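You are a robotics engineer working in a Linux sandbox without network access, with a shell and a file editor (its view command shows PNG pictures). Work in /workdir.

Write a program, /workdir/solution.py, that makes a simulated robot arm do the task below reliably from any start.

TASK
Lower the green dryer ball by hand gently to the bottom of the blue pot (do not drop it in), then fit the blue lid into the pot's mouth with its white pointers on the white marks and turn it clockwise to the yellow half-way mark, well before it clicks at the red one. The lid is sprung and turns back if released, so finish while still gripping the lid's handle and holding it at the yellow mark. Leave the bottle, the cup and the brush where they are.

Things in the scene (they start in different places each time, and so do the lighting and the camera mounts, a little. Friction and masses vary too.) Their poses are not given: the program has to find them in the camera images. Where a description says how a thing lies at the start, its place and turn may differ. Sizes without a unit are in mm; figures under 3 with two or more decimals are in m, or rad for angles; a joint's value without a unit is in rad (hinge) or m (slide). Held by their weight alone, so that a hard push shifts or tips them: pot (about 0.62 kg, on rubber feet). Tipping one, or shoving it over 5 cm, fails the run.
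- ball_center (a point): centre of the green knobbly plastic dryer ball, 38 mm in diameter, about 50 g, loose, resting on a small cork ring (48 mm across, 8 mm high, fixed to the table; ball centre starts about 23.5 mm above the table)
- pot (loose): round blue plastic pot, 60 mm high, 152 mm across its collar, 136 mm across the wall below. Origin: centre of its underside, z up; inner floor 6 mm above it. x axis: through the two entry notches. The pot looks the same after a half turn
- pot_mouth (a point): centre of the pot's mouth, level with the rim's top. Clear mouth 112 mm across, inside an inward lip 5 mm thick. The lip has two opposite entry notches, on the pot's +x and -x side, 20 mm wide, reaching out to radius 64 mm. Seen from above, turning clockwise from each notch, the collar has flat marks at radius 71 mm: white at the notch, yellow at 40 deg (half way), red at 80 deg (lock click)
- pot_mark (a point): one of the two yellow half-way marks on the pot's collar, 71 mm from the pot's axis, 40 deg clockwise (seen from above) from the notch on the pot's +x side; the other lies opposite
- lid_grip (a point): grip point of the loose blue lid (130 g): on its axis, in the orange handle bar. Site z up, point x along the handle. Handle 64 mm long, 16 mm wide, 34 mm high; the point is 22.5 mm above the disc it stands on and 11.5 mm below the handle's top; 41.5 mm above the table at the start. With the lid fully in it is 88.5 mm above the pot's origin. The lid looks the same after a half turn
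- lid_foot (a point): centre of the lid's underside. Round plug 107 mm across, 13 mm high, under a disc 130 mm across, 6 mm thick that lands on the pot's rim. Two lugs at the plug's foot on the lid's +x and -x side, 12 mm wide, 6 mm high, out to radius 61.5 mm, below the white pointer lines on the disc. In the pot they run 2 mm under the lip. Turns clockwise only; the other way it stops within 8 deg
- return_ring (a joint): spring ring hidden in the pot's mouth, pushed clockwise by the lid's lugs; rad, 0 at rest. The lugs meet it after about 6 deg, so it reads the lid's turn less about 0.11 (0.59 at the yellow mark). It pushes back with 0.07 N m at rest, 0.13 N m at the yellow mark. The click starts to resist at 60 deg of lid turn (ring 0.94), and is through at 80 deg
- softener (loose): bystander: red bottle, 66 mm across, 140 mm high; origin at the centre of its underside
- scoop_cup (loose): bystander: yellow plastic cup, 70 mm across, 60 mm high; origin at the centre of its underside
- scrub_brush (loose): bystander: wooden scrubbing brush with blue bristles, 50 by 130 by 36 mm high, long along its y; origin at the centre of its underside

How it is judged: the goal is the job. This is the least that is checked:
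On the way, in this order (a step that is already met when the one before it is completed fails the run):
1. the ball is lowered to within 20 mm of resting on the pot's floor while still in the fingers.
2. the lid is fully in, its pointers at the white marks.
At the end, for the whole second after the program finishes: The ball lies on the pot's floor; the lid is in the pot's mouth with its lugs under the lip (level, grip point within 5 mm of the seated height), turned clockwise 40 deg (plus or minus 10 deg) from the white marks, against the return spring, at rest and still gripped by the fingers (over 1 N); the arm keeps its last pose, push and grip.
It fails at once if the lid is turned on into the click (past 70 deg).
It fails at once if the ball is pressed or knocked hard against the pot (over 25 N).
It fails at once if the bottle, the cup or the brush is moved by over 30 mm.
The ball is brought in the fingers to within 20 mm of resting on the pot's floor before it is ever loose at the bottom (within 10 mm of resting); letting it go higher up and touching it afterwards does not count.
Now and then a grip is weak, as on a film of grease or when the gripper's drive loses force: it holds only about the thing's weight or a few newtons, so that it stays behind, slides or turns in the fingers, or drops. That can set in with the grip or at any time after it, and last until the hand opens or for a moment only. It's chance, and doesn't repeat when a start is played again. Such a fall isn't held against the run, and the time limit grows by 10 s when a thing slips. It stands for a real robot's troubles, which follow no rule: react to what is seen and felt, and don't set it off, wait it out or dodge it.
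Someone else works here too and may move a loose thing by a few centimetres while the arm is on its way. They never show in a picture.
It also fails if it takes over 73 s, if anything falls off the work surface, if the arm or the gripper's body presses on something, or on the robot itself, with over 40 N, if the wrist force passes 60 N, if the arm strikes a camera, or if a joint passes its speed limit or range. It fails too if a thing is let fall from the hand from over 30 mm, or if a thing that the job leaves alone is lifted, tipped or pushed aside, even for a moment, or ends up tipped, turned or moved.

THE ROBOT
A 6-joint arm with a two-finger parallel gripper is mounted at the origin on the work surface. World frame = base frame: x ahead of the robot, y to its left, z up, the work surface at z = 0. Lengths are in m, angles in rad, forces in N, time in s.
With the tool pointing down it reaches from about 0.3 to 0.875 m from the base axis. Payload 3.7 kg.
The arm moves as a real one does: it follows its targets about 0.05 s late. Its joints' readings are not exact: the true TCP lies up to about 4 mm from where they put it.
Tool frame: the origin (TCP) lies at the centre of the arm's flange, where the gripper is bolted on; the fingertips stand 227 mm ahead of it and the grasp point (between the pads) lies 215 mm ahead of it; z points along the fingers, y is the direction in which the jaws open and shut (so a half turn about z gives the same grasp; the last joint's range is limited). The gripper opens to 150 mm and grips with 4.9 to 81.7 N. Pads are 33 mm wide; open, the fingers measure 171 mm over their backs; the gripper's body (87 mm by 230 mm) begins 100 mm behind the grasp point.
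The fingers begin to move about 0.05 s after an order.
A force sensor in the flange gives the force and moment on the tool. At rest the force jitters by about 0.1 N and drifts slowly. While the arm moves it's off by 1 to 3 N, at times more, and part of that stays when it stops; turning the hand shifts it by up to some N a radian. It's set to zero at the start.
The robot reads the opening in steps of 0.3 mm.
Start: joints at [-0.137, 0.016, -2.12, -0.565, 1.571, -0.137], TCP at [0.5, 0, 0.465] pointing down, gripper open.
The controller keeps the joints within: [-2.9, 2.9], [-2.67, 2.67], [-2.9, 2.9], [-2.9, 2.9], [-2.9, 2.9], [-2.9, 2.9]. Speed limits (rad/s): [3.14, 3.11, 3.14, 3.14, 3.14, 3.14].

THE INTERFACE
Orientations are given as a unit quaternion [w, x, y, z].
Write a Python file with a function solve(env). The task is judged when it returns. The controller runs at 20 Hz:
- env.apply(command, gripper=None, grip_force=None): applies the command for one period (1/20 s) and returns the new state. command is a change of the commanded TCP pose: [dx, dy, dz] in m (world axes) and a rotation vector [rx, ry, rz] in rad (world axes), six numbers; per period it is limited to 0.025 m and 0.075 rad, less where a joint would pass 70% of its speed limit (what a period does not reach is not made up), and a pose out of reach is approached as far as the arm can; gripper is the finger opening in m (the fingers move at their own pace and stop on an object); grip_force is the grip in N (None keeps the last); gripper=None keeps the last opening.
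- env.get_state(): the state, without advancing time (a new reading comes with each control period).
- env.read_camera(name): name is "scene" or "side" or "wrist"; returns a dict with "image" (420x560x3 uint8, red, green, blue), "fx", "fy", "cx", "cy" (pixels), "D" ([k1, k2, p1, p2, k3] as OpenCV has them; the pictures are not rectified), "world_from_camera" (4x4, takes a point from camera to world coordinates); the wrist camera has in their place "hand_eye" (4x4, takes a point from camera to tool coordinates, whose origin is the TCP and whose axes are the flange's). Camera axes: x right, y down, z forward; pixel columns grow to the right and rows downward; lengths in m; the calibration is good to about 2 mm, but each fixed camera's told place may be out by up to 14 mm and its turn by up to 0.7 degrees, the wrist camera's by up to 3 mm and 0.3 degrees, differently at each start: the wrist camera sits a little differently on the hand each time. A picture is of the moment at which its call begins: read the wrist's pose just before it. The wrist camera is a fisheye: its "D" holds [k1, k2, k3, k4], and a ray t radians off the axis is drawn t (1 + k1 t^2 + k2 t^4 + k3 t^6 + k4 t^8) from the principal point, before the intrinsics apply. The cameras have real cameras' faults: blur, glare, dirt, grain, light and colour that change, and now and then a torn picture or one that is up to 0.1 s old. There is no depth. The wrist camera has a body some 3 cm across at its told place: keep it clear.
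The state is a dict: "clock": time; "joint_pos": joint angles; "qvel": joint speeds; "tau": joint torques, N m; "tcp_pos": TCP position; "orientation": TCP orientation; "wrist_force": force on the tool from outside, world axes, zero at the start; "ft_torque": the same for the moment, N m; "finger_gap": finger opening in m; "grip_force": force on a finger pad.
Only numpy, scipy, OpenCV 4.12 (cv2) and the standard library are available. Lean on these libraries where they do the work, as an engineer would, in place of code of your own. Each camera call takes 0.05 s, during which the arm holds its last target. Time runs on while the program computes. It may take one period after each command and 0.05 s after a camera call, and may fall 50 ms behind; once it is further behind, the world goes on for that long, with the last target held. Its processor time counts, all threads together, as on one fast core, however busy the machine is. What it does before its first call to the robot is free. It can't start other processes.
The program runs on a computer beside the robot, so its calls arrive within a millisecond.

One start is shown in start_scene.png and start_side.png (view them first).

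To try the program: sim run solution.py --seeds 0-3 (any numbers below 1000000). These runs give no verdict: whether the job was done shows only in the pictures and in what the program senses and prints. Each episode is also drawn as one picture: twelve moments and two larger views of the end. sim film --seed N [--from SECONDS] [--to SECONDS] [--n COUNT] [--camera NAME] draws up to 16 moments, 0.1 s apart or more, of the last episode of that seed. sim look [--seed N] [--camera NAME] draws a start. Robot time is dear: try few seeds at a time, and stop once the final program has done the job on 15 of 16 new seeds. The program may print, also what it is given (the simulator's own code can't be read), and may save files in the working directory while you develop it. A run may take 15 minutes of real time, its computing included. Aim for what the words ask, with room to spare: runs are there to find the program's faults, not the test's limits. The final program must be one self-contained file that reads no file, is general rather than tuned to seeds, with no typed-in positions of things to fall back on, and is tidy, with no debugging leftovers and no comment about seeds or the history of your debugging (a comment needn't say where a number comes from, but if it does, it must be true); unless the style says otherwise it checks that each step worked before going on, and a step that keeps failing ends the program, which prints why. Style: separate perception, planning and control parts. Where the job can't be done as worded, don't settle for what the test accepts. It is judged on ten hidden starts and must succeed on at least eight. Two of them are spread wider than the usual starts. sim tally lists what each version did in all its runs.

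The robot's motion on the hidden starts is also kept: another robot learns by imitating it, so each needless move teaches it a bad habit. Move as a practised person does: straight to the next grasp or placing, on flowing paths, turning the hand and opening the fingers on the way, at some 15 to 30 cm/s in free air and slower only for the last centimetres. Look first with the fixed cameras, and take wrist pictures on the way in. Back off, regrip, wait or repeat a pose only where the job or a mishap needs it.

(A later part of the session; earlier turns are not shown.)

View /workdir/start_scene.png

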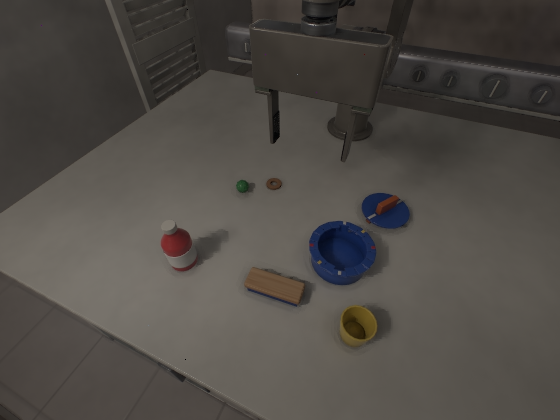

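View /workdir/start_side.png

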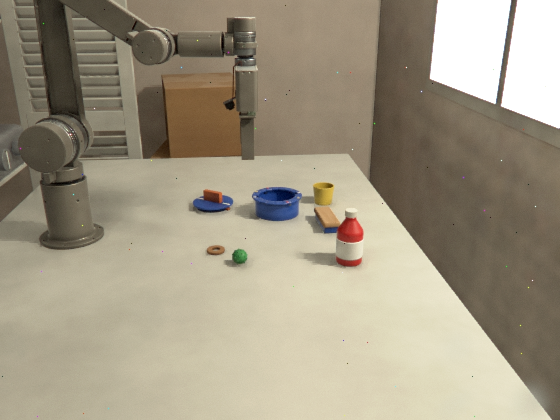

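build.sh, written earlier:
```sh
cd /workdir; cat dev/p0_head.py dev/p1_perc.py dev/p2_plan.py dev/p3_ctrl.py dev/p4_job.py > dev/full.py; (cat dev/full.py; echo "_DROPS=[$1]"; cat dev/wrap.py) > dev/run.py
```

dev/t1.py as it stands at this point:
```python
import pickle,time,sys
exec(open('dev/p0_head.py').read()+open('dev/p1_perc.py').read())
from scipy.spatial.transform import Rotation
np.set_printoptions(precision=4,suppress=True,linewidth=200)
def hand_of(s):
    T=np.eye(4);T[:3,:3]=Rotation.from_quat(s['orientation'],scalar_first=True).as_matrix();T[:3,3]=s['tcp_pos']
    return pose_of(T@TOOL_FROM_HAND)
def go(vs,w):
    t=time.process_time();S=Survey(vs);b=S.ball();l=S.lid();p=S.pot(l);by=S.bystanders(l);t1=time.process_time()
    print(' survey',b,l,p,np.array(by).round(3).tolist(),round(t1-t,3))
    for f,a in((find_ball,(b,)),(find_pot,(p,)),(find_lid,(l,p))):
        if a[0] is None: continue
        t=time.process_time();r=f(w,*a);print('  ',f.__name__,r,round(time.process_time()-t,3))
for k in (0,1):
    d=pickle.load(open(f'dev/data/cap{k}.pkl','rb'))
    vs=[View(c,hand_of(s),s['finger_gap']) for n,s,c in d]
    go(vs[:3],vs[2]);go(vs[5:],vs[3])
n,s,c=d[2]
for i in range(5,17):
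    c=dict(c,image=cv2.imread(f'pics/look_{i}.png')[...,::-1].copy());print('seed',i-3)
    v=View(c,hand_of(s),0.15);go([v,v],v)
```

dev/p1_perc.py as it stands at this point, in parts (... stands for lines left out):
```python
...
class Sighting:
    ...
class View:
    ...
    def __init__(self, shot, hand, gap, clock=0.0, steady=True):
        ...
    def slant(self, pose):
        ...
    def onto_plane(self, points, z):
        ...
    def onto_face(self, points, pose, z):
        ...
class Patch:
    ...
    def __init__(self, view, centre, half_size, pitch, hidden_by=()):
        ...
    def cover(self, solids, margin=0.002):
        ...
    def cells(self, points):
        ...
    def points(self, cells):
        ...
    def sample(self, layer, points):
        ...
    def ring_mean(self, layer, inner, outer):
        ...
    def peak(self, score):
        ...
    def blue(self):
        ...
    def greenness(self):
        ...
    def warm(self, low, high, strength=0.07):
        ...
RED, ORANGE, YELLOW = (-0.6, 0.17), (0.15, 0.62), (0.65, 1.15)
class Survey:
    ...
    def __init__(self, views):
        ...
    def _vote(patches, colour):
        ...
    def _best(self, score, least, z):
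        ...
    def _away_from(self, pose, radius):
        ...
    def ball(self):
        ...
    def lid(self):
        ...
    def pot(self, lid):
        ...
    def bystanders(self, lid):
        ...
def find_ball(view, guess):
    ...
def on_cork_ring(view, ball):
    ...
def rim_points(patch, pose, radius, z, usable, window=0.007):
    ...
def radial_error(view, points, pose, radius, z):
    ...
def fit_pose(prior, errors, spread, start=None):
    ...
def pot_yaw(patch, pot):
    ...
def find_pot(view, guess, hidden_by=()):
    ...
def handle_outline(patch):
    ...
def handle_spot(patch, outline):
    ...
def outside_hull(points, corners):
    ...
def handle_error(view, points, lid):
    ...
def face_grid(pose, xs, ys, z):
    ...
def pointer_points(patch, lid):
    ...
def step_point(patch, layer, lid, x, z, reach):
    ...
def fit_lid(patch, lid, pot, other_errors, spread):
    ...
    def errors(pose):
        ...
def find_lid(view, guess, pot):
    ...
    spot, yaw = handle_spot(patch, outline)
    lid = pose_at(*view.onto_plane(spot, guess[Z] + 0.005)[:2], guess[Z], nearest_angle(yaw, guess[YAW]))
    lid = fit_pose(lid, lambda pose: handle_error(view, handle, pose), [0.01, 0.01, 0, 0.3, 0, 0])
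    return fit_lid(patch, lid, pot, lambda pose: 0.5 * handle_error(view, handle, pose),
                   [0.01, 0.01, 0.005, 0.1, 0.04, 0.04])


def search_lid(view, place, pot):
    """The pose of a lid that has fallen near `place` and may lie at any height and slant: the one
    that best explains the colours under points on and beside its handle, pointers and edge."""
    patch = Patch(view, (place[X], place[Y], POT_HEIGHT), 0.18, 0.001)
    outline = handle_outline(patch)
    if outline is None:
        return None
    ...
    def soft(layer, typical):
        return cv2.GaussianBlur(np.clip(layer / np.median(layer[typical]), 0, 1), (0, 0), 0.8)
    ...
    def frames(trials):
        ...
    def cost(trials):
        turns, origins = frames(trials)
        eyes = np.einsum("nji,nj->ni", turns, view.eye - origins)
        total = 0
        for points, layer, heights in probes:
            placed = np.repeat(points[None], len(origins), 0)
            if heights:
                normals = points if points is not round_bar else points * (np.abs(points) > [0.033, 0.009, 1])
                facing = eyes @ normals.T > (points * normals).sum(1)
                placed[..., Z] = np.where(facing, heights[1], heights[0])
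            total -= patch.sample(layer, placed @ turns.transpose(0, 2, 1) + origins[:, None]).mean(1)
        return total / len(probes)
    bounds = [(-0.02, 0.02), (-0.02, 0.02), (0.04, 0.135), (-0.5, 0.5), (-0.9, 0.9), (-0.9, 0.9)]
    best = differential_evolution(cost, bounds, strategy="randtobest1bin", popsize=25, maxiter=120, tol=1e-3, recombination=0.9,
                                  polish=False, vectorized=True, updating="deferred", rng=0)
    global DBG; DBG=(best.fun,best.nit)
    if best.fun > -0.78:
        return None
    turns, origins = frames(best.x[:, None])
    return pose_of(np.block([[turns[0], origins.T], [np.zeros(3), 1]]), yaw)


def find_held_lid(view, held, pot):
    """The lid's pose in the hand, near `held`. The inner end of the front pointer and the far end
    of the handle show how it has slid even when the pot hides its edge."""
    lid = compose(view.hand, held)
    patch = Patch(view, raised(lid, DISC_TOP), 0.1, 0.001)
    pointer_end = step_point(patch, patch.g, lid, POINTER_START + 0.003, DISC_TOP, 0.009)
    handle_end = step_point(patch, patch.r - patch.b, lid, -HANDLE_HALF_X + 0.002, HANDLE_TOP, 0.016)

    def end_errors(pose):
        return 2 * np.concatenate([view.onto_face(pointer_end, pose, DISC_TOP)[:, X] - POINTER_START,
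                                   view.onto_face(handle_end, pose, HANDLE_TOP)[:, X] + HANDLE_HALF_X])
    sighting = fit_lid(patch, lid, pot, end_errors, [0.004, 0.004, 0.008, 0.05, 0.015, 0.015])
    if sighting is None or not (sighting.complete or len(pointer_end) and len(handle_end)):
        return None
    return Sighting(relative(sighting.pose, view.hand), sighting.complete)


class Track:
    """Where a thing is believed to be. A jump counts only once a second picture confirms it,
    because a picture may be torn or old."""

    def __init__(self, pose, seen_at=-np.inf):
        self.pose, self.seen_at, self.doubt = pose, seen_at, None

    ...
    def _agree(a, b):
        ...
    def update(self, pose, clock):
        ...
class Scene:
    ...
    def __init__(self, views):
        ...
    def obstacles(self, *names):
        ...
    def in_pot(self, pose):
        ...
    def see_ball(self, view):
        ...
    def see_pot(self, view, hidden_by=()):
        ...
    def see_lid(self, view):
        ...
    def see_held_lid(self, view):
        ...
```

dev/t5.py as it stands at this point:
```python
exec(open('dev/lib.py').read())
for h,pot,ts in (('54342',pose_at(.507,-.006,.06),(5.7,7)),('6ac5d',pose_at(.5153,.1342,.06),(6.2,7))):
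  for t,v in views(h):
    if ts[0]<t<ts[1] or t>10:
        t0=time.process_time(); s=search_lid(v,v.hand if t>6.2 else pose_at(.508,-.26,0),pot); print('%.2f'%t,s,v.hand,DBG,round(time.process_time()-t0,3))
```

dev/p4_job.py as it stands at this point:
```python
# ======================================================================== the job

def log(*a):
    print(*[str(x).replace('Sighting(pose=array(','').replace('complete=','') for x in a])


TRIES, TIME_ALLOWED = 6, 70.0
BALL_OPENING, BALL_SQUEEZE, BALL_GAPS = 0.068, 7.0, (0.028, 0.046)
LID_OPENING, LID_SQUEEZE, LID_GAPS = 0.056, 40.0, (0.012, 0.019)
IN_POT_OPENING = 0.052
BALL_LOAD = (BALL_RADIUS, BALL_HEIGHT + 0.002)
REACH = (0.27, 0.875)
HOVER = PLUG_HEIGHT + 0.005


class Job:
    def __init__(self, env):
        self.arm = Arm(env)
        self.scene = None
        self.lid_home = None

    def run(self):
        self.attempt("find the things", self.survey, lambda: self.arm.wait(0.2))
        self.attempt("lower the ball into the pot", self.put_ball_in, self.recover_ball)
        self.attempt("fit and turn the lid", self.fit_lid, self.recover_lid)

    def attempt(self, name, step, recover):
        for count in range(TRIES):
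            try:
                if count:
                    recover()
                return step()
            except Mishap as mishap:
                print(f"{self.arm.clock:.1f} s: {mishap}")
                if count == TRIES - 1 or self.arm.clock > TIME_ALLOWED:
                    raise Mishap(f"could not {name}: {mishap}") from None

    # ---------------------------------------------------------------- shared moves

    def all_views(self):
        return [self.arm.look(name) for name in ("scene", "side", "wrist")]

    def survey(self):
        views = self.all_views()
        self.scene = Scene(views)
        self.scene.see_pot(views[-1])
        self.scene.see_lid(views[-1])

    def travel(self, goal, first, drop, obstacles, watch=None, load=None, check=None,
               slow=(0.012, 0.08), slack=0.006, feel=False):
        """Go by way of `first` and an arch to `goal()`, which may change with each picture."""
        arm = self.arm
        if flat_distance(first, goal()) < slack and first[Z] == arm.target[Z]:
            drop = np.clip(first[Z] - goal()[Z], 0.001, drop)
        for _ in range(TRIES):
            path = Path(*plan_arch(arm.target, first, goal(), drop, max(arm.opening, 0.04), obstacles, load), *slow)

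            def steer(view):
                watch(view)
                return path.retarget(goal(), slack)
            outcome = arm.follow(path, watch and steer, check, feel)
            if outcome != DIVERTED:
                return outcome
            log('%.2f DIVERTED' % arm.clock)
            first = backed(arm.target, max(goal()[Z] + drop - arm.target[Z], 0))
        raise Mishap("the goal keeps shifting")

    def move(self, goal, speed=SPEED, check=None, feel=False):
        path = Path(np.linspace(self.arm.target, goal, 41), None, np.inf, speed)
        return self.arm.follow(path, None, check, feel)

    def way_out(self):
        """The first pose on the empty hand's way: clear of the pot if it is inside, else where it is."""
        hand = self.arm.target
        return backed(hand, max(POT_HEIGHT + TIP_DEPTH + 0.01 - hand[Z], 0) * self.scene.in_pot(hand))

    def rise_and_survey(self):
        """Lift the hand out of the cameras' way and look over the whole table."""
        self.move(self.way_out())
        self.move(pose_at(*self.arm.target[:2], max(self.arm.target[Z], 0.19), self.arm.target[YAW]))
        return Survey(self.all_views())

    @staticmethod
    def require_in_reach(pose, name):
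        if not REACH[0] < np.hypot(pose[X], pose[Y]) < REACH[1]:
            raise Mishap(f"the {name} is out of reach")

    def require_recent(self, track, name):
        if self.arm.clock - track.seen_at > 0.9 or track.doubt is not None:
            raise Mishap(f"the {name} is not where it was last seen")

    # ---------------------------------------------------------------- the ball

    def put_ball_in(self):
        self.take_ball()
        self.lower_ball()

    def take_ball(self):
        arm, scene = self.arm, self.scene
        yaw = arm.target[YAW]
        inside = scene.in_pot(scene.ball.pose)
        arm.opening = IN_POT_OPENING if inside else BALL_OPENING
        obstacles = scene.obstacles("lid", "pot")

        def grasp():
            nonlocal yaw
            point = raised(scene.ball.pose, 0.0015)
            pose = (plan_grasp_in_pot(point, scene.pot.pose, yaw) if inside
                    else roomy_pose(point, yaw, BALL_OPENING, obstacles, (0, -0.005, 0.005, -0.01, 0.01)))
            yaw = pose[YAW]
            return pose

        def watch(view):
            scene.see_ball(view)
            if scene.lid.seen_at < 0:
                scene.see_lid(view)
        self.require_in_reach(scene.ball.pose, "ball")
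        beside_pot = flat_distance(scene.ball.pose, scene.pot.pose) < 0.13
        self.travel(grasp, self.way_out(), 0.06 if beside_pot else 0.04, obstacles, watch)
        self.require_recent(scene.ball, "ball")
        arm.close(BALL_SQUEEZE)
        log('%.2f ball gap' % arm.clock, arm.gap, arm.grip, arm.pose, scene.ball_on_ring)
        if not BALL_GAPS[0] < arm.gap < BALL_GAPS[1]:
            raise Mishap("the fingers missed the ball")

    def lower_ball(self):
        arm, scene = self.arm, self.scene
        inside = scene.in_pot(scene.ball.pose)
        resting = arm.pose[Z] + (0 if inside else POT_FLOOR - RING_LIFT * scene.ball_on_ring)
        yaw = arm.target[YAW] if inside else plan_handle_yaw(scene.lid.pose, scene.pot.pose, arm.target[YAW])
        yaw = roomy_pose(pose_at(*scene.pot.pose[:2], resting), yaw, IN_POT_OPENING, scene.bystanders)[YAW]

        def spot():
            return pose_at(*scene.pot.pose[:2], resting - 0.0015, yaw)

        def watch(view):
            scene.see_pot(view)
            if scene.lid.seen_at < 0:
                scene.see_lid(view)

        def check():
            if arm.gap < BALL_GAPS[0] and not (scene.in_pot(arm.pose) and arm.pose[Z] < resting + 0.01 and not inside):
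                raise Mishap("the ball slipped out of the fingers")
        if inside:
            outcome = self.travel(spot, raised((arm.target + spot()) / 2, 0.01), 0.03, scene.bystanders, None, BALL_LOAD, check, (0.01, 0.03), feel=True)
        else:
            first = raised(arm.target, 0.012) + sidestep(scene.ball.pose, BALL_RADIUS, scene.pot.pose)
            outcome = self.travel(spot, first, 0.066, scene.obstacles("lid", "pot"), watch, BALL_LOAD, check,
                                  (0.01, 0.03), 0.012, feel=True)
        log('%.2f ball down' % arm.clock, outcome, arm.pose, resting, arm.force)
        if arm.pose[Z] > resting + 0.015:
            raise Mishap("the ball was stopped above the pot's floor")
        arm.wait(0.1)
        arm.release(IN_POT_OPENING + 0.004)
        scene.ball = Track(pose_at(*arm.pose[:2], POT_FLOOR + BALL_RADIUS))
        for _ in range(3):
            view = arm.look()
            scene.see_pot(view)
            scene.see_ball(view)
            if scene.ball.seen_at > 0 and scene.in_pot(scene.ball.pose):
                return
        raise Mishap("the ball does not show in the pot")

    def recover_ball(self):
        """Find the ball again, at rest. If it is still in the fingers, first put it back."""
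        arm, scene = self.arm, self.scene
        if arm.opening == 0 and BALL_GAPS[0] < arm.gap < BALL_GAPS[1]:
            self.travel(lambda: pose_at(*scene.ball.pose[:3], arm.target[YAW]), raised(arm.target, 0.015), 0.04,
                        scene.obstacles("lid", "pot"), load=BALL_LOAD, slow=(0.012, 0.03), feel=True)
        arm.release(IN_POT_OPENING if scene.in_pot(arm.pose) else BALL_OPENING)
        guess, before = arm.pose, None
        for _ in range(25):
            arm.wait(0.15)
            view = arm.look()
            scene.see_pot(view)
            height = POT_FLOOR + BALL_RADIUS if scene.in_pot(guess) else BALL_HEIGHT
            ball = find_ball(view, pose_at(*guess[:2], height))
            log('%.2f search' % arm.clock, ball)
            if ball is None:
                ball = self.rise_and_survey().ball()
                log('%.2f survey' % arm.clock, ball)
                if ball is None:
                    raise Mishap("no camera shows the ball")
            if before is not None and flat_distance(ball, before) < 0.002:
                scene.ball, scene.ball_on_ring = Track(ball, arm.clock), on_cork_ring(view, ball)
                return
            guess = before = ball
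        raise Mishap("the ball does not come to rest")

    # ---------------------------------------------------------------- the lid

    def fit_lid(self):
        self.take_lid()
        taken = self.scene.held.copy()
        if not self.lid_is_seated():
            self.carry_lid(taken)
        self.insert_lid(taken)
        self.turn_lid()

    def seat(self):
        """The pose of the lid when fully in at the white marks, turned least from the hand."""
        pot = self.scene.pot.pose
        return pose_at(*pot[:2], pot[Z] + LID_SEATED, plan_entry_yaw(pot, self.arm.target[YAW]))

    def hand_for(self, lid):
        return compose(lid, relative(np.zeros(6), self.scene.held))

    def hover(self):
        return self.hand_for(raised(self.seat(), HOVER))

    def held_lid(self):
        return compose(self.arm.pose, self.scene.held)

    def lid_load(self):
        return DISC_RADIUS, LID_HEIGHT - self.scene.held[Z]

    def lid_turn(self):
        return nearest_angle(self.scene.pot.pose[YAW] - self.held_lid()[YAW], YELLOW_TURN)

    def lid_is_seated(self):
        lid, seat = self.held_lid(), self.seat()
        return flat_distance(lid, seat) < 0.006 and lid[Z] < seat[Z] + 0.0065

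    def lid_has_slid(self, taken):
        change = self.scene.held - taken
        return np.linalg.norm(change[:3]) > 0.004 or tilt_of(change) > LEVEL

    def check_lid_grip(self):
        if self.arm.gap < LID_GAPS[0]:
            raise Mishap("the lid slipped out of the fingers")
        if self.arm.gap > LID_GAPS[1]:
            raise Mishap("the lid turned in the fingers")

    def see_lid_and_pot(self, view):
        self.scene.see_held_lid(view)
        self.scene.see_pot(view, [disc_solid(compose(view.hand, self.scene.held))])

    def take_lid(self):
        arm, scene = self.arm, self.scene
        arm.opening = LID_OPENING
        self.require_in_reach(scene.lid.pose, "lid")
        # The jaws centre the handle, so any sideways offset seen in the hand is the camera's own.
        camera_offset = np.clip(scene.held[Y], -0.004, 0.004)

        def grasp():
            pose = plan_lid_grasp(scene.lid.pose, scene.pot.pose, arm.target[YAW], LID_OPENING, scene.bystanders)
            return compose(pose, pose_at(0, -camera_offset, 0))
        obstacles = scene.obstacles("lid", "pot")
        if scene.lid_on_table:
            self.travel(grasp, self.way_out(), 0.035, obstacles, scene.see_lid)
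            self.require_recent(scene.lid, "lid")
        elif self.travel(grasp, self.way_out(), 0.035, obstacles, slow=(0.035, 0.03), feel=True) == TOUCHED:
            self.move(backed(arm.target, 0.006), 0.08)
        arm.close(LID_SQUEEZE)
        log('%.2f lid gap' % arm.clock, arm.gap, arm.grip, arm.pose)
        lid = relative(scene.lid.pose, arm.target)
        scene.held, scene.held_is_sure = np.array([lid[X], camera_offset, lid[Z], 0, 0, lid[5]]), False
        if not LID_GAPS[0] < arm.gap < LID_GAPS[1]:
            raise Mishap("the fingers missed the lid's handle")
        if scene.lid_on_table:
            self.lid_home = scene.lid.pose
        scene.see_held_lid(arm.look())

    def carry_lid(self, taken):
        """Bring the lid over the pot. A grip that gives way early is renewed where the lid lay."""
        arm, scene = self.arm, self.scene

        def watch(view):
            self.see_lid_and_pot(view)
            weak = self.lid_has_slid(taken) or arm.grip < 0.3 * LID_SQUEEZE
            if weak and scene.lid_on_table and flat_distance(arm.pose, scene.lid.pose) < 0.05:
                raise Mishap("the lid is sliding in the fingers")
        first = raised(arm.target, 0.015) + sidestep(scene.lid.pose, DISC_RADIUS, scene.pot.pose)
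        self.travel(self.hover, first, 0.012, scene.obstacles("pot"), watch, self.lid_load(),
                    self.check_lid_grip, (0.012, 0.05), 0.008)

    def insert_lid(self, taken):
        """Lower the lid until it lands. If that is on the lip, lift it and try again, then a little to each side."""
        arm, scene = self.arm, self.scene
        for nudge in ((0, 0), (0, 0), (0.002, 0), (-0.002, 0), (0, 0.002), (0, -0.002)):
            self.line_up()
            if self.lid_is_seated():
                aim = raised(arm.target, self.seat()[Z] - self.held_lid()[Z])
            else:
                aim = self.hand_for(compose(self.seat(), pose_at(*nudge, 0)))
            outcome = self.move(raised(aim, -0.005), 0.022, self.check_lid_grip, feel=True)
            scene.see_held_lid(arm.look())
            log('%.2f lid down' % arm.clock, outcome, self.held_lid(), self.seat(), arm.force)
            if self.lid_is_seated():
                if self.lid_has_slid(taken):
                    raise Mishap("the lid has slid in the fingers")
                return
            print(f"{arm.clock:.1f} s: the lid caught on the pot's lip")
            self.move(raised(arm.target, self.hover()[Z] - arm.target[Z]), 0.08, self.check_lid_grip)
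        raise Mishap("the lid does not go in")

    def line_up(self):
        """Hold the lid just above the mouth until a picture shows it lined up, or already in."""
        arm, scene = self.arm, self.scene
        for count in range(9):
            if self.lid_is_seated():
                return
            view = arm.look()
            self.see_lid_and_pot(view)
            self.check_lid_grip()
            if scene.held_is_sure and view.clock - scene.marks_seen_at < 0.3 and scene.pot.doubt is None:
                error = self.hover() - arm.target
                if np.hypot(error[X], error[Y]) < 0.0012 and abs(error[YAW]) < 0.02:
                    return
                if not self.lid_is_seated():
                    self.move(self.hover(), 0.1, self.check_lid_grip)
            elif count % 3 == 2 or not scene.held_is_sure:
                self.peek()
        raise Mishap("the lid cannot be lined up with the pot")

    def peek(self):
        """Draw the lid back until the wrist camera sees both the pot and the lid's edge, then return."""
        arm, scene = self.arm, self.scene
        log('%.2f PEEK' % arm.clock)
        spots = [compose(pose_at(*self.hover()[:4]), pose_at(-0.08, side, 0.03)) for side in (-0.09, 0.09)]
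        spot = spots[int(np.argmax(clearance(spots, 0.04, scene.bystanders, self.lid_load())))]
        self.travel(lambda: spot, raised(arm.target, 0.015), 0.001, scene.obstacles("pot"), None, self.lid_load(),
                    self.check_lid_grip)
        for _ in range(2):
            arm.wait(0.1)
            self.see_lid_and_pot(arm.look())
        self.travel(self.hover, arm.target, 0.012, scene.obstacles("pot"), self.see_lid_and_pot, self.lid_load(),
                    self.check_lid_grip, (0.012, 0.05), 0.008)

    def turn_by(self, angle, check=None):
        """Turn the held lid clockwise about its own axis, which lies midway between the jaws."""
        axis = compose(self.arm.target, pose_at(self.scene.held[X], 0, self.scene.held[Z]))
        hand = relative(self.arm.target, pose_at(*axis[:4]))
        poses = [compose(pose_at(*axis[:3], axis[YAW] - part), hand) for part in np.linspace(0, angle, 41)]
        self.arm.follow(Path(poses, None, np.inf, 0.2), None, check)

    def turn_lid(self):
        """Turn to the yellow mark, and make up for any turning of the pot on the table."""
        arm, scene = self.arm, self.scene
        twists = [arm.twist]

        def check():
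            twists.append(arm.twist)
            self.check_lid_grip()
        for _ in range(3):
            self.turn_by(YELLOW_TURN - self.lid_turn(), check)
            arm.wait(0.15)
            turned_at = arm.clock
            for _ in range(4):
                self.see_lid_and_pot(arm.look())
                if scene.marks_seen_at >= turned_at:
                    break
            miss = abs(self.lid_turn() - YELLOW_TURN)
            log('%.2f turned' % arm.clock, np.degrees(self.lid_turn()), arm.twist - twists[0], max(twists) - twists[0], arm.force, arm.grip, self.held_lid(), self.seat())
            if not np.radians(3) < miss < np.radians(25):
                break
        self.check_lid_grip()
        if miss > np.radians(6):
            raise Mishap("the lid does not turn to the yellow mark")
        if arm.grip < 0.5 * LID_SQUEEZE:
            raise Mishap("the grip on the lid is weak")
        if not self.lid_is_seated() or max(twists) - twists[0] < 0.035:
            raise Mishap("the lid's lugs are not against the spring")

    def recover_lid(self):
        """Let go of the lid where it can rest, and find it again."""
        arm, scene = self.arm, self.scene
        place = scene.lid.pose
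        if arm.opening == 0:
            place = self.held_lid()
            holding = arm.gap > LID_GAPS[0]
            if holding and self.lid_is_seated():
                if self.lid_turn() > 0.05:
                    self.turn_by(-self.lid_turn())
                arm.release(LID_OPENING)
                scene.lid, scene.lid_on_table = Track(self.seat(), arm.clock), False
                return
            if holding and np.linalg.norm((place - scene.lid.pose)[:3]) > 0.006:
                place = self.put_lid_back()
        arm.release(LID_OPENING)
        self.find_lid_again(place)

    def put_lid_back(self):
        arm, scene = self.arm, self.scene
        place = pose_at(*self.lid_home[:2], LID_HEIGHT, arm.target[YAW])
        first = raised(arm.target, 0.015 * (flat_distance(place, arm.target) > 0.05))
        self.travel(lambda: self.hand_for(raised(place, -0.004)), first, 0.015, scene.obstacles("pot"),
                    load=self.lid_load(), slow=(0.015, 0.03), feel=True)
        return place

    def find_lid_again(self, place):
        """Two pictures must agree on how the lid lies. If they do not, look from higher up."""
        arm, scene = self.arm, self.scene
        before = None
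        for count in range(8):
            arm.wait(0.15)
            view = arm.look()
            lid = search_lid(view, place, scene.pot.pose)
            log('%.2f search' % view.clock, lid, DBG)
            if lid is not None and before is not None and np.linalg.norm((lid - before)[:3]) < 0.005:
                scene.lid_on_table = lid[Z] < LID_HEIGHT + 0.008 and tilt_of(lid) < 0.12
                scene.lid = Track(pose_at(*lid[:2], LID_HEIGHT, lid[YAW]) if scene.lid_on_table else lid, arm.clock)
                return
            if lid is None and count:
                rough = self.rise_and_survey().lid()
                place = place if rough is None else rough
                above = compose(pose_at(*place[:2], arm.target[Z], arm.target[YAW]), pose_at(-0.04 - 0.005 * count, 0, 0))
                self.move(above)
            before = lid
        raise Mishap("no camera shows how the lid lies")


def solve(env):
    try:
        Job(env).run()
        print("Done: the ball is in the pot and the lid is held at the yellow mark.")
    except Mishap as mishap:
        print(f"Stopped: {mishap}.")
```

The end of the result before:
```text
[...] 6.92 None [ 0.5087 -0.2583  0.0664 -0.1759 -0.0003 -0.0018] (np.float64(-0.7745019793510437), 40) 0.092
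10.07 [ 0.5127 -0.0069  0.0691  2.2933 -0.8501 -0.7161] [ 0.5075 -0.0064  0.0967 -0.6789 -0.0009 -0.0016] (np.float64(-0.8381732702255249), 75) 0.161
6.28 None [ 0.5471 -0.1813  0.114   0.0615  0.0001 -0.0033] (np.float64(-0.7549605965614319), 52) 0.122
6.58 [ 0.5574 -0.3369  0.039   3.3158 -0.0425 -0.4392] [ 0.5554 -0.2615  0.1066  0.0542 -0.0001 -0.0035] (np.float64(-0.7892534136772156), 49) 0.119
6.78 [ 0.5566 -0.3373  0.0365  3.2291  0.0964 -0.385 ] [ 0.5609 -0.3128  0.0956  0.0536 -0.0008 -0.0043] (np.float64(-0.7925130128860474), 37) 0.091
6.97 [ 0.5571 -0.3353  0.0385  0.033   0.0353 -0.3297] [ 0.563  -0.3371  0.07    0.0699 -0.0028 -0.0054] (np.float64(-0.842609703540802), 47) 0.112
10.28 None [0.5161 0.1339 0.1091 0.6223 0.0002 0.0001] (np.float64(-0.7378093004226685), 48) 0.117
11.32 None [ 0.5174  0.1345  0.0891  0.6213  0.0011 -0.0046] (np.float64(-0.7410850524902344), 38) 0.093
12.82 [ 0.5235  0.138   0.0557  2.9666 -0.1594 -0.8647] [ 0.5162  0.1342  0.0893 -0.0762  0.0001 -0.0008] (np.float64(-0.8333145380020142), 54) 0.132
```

```bash
cd /workdir; python3 - <<'E'
p=open('dev/p1_perc.py').read()
p=p.replace("np.clip(layer / np.median(layer[typical]), 0, 1), (0, 0), 0.8)","np.clip(2.5 * layer / np.median(layer[typical]) - 0.4, 0, 1), (0, 0), 0.8)")
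p=p.replace("    global DBG; DBG=(best.fun,best.nit)","    global DBG,DB2; DBG=(round(float(best.fun),3),best.nit); DB2=(patch,probes,blue,orange)")
open('dev/p1_perc.py','w').write(p)
E
sh dev/build.sh; python3 dev/t5.py; cat > dev/t6.py <<'E'
exec(open('dev/lib.py').read())
pot=pose_at(.5153,.1342,.06);out=[]
for t,v in views('6ac5d'):
    if round(t,1) in (6.8,7.0,11.3):
        s=search_lid(v,v.hand,pot); patch,probes,blue,orange=DB2
        c=patch.cells(v.hand[None,:3]*[1,1,0]+[0,0,.03])[0].astype(int); sl=np.s_[c[1]-80:c[1]+80,c[0]-80:c[0]+80]
        out.append(np.hstack([np.clip(patch.rgb,0,255)[sl][...,::-1],(np.dstack([blue,patch.seen*.3,orange])*255)[sl]]))
cv2.imwrite('dev/a.png',cv2.resize(np.vstack(out).astype(np.uint8),None,fx=3,fy=3))
E
python3 dev/t6.py
```

View /workdir/dev/a.png

```text
5.72 [ 0.5077 -0.2517  0.0471  3.3999 -0.197  -0.4823] [ 0.5055 -0.007   0.066  -0.177   0.0007  0.0068] (-0.825, 51) 0.121
6.03 [ 0.508  -0.249   0.0538  3.3298 -0.1396 -0.609 ] [ 0.5088 -0.0542  0.1153 -0.1735 -0.0008 -0.0065] (-0.832, 38) 0.093
6.33 [ 0.5089 -0.2566  0.0435  2.9592 -0.0189 -0.0163] [ 0.5082 -0.1357  0.1212 -0.1807 -0.0008 -0.0043] (-0.9, 54) 0.127
6.62 [ 0.509  -0.2573  0.0474  2.9614  0.0092 -0.0227] [ 0.5088 -0.2158  0.112  -0.184  -0.0004 -0.0031] (-0.866, 51) 0.12
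6.92 [ 0.5055 -0.2531  0.0382  2.9047  0.4599  0.8887] [ 0.5087 -0.2583  0.0664 -0.1759 -0.0003 -0.0018] (-0.809, 50) 0.125
10.07 [ 0.5157 -0.0148  0.0681  2.4102 -0.7271 -0.669 ] [ 0.5075 -0.0064  0.0967 -0.6789 -0.0009 -0.0016] (-0.86, 78) 0.179
6.28 [ 0.5608 -0.331   0.0514  0.3143 -0.0315 -0.5519] [ 0.5471 -0.1813  0.114   0.0615  0.0001 -0.0033] (-0.8, 46) 0.119
6.58 [ 0.562  -0.3352  0.0417  3.2039 -0.0233 -0.0124] [ 0.5554 -0.2615  0.1066  0.0542 -0.0001 -0.0035] (-0.881, 52) 0.125
6.78 [ 0.5576 -0.3361  0.0394  3.2062  0.0317 -0.3526] [ 0.5609 -0.3128  0.0956  0.0536 -0.0008 -0.0043] (-0.855, 59) 0.139
6.97 [ 0.5621 -0.3356  0.0429  0.0641  0.0027 -0.0034] [ 0.563  -0.3371  0.07    0.0699 -0.0028 -0.0054] (-0.898, 51) 0.121
10.28 None [0.5161 0.1339 0.1091 0.6223 0.0002 0.0001] (-0.746, 45) 0.111
11.32 None [ 0.5174  0.1345  0.0891  0.6213  0.0011 -0.0046] (-0.748, 46) 0.118
12.82 [ 0.5124  0.1341  0.0841  3.0181  0.159  -0.1736] [ 0.5162  0.1342  0.0893 -0.0762  0.0001 -0.0008] (-0.863, 70) 0.159
```

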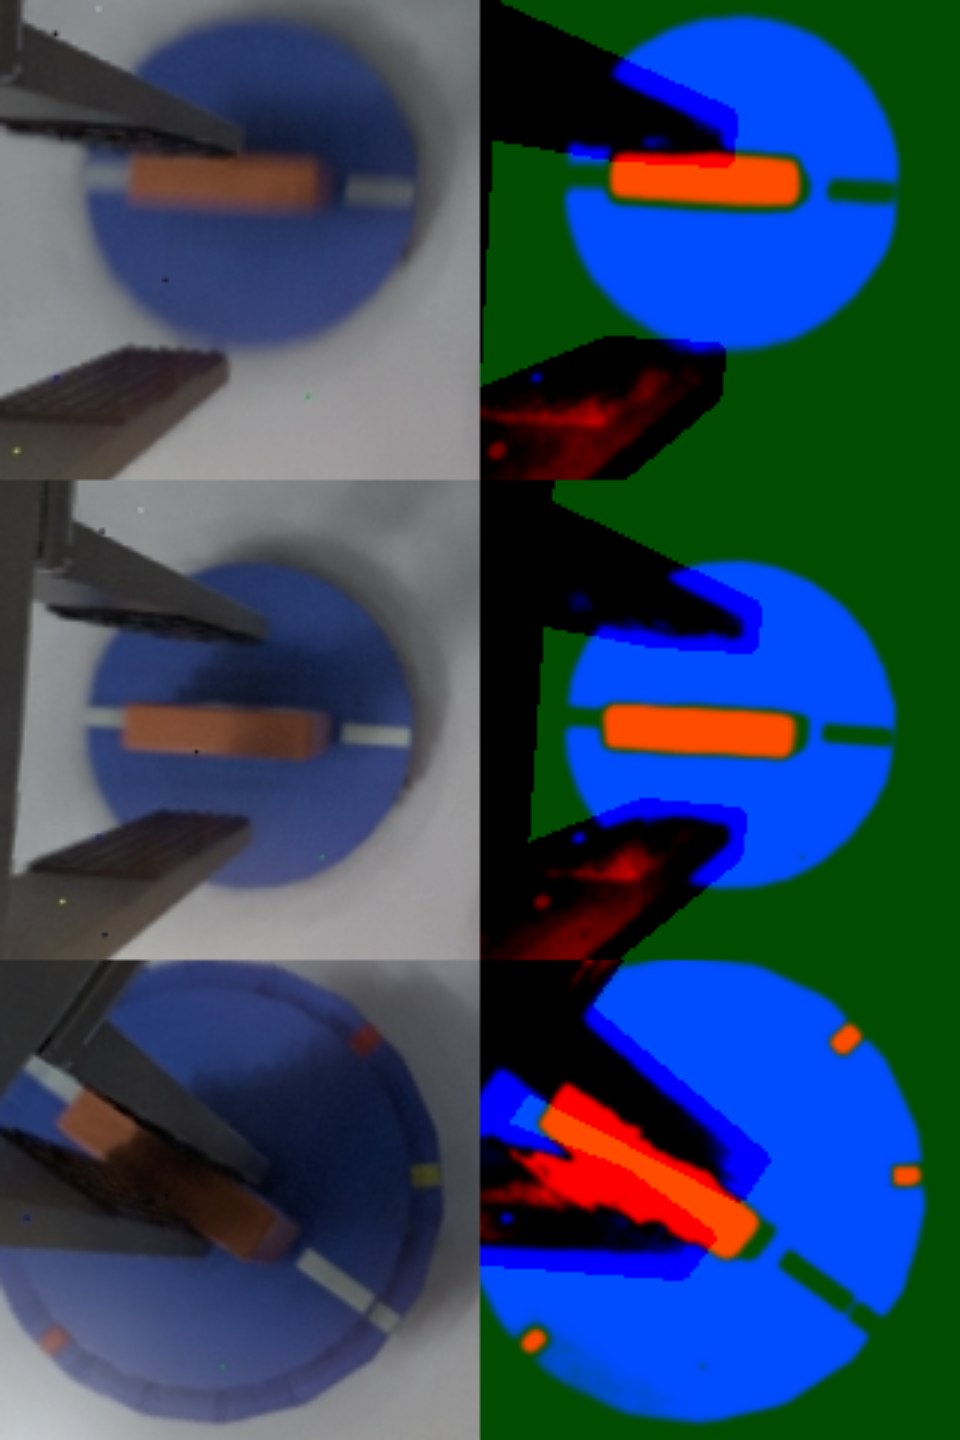

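```bash
cd /workdir; cat > dev/ed.py <<'E'
def sub(f,pairs):
    p=open(f).read()
    for a,b in pairs:
        assert a in p,(f,a)
        p=p.replace(a,b)
    open(f,'w').write(p)
def between(f,a,b,new):
    p=open(f).read(); i=p.index(a); j=p.index(b,i) if b else len(p)
    open(f,'w').write(p[:i]+new+p[j:])
H,P,L,C,J=['/workdir/dev/'+n for n in ('p0_head.py','p1_perc.py','p2_plan.py','p3_ctrl.py','p4_job.py')]
E
python3 - <<'E'
exec(open('dev/ed.py').read())
between(P,'def search_lid(','def find_held_lid(','''class LidMatch:
    """Scores trial poses of the lid by the colours found on and beside its handle, pointers and edge."""

    UNKNOWN = 0.75

    def __init__(self, patch, outline, pot):
        def soft(layer, typical):
            return cv2.GaussianBlur(np.clip(2.5 * layer / np.median(layer[typical]) - 0.4, 0, 1), (0, 0), 1.0)
        bar = cv2.fillPoly(np.zeros(patch.seen.shape, np.uint8), [outline], 1) > 0
        blue = soft((patch.b - np.maximum(patch.r, patch.g)) / patch.total, patch.blue())
        orange = soft((patch.r - patch.b) / patch.total, bar)
        beyond = np.where(patch.cover([pot_solid(pot)]), self.UNKNOWN, 1 - blue)
        both = np.array([1, -1])
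        angles = np.radians(np.outer(both, np.arange(15, 170, 10)).ravel())
        lines = np.outer(both, np.linspace(0.0385, 0.0625, 7)).ravel()
        bar_ends, bar_sides = box(both * 0.034, (-0.005, 0, 0.005), [0]), box(np.linspace(-0.028, 0.028, 5), both * 0.01, [0])
        rim = circle(DISC_RADIUS + 0.002, 0, angles)
        # Points, and the colour that should show there. Points just outside a wall also have its normals
        # and the heights of its top and foot, because the foot bounds a wall that faces the camera.
        probes = [
            (box((-0.0305, -0.029, -0.015, 0, 0.015, 0.029, 0.0305), (-0.006, 0, 0.006), [HANDLE_TOP]), orange, None),
            (np.vstack([bar_ends, bar_sides]), 1 - orange,
             (np.vstack([bar_ends * [1, 0, 0], bar_sides * [0, 1, 0]]), HANDLE_TOP, DISC_TOP)),
            (box(lines, both * 0.001, [DISC_TOP]), 1 - blue, None),
            (box(lines, both * 0.0055, [DISC_TOP]), blue + orange, None),
            (circle(DISC_RADIUS - 0.002, DISC_TOP, angles), blue + orange, None),
            (rim, beyond, (rim, DISC_TOP, DISC_TOP - DISC_THICKNESS))]
        self.patch = patch
        self.probes = [(points, np.where(patch.seen, np.minimum(layer, 1), self.UNKNOWN).astype(np.float32), wall)
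                       for points, layer, wall in probes]

    def scores(self, turns, origins):
        eyes = np.einsum("nji,nj->ni", turns, self.patch.view.eye - origins)
        total = 0
        for points, layer, wall in self.probes:
            placed = np.repeat(points[None], len(origins), 0)
            if wall:
                normals, top, foot = wall
                placed[..., Z] = np.where(eyes @ normals.T > (points * normals).sum(1), foot, top)
            total += self.patch.sample(layer, placed @ turns.transpose(0, 2, 1) + origins[:, None]).mean(1)
        return total / len(self.probes)


def search_lid(views, place, pot):
    """The pose of a lid that has fallen near `place` and may lie at any height and slant, from wrist
    pictures taken some centimetres apart."""
    matches, across_rays = [], []
    for view in views:
        patch = Patch(view, (place[X], place[Y], POT_HEIGHT), 0.18, 0.001)
        outline = handle_outline(patch)
        if outline is not None:
            spot, yaw = handle_spot(patch, outline)
            ray = (spot - view.eye) / np.linalg.norm(spot - view.eye)
            matches.append(LidMatch(patch, outline, pot))
            across_rays.append((np.eye(3) - np.outer(ray, ray), view.eye))
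    if len(matches) < 2:
        return None
    rough_top = np.linalg.lstsq(np.vstack([across for across, _ in across_rays]),
                                np.concatenate([across @ eye for across, eye in across_rays]), rcond=None)[0]

    def frames(trials):
        turns = (Rotation.from_rotvec(np.column_stack([*trials[4:], 0 * trials[0]]))
                 * Rotation.from_euler("z", yaw + trials[YAW])).as_matrix()
        return turns, rough_top + trials[:3].T - HANDLE_TOP * turns[:, :, Z]

    def cost(trials):
        placed = frames(trials)
        return -np.mean([match.scores(*placed) for match in matches], axis=0)
    reach = np.array([0.015, 0.015, 0.035, 0.45, 1.0, 1.0])
    best = min((differential_evolution(cost, np.column_stack([-reach, reach]), strategy="rand1bin", popsize=12, maxiter=130,
                                       tol=2e-3, mutation=(0.4, 0.7), recombination=0.95, polish=False, vectorized=True,
                                       updating="deferred", rng=rng) for rng in range(1)), key=lambda result: result.fun)
    global DBG; DBG=(round(float(best.fun),3),best.nit,rough_top)
    if best.fun > -0.8:
        return None
    turns, origins = frames(best.x[:, None])
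    return pose_of(np.block([[turns[0], origins.T], [np.zeros(3), 1]]), yaw)


''')
between(J,'    def find_lid_again(','def solve(env)','''    def find_lid_again(self, place):
        """One picture does for a lid that lies flat on the table. Otherwise it takes several viewpoints."""
        arm, scene = self.arm, self.scene
        arm.wait(0.2)
        views = [arm.look()]
        flat = find_lid(views[0], pose_at(*place[:2], LID_HEIGHT, place[YAW]), scene.pot.pose)
        log('%.2f flat' % arm.clock, flat)
        lid = flat.pose if flat is not None and flat.complete and lies_flat(flat.pose) else None
        for count in range(3):
            if lid is not None:
                break
            if count:
                rough = self.rise_and_survey().lid()
                place, views = place if rough is None else rough, []
            above = pose_at(*place[:2], max(arm.target[Z], 0.15), arm.target[YAW])
            for side in (-0.04, 0.04):
                spot = compose(above, pose_at(-0.035, side, 0))
                self.travel(lambda: spot, raised(arm.target, 0.6 * (above[Z] - arm.target[Z])), 0.001, scene.obstacles("pot"))
                arm.wait(0.15)
                views.append(arm.look())
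            lid = search_lid(views[-2:], place, scene.pot.pose)
            log('%.2f search' % arm.clock, lid, DBG)
        if lid is None:
            raise Mishap("no camera shows how the lid lies")
        scene.lid_on_table = lies_flat(lid)
        scene.lid = Track(pose_at(*lid[:2], LID_HEIGHT, lid[YAW]) if scene.lid_on_table else lid, arm.clock)


''')
sub(P,[("class Track:",'''def lies_flat(lid):
    return abs(lid[Z] - LID_HEIGHT) < 0.009 and tilt_of(lid) < 0.12


class Track:''')])
E
sh dev/build.sh; cat > dev/t5.py <<'E'
exec(open('dev/lib.py').read())
for h,pot,ts,pl in (('54342',pose_at(.507,-.006,.06),(5.7,7),pose_at(.508,-.26,0)),('6ac5d',pose_at(.5153,.1342,.06),(5.9,7),pose_at(.56,-.33,0))):
  V=[v for t,v in views(h) if ts[0]<t<ts[1]]
  for a,b in zip(V,V[1:]):
        t0=time.process_time(); s=search_lid([a,b],pl,pot); print('%.2f'%a.clock,s,DBG,round(time.process_time()-t0,3))
E
python3 dev/t5.py
```

```text
5.72 [ 0.5085 -0.2584  0.0406  2.9656 -0.0019 -0.0092] (-0.868, 83, array([ 0.5063, -0.2582,  0.0385])) 0.168
6.03 [ 0.5089 -0.2572  0.0417  2.9609 -0.0109 -0.0056] (-0.881, 91, array([ 0.5059, -0.2583,  0.0384])) 0.177
6.33 [ 0.5088 -0.257   0.043   2.9532 -0.     -0.0137] (-0.874, 73, array([ 0.5126, -0.2595,  0.037 ])) 0.145
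6.62 None (-0.772, 63, array([ 0.5283, -0.2607,  0.0948])) 0.139
5.92 [ 0.562  -0.3361  0.0409  0.0583 -0.0229 -0.0089] (-0.871, 83, array([ 0.5592, -0.3369,  0.039 ])) 0.162
6.28 [ 0.5623 -0.3352  0.0421  0.0611 -0.0264 -0.0085] (-0.884, 81, array([ 0.5584, -0.3376,  0.038 ])) 0.165
6.58 [ 0.5621 -0.3356  0.0422  0.0592 -0.0096 -0.0063] (-0.871, 78, array([ 0.5589, -0.3366,  0.0431])) 0.167
6.78 [ 0.5622 -0.3357  0.0433  0.0609  0.0058 -0.0031] (-0.885, 79, array([ 0.5641, -0.3359,  0.0603])) 0.171
```

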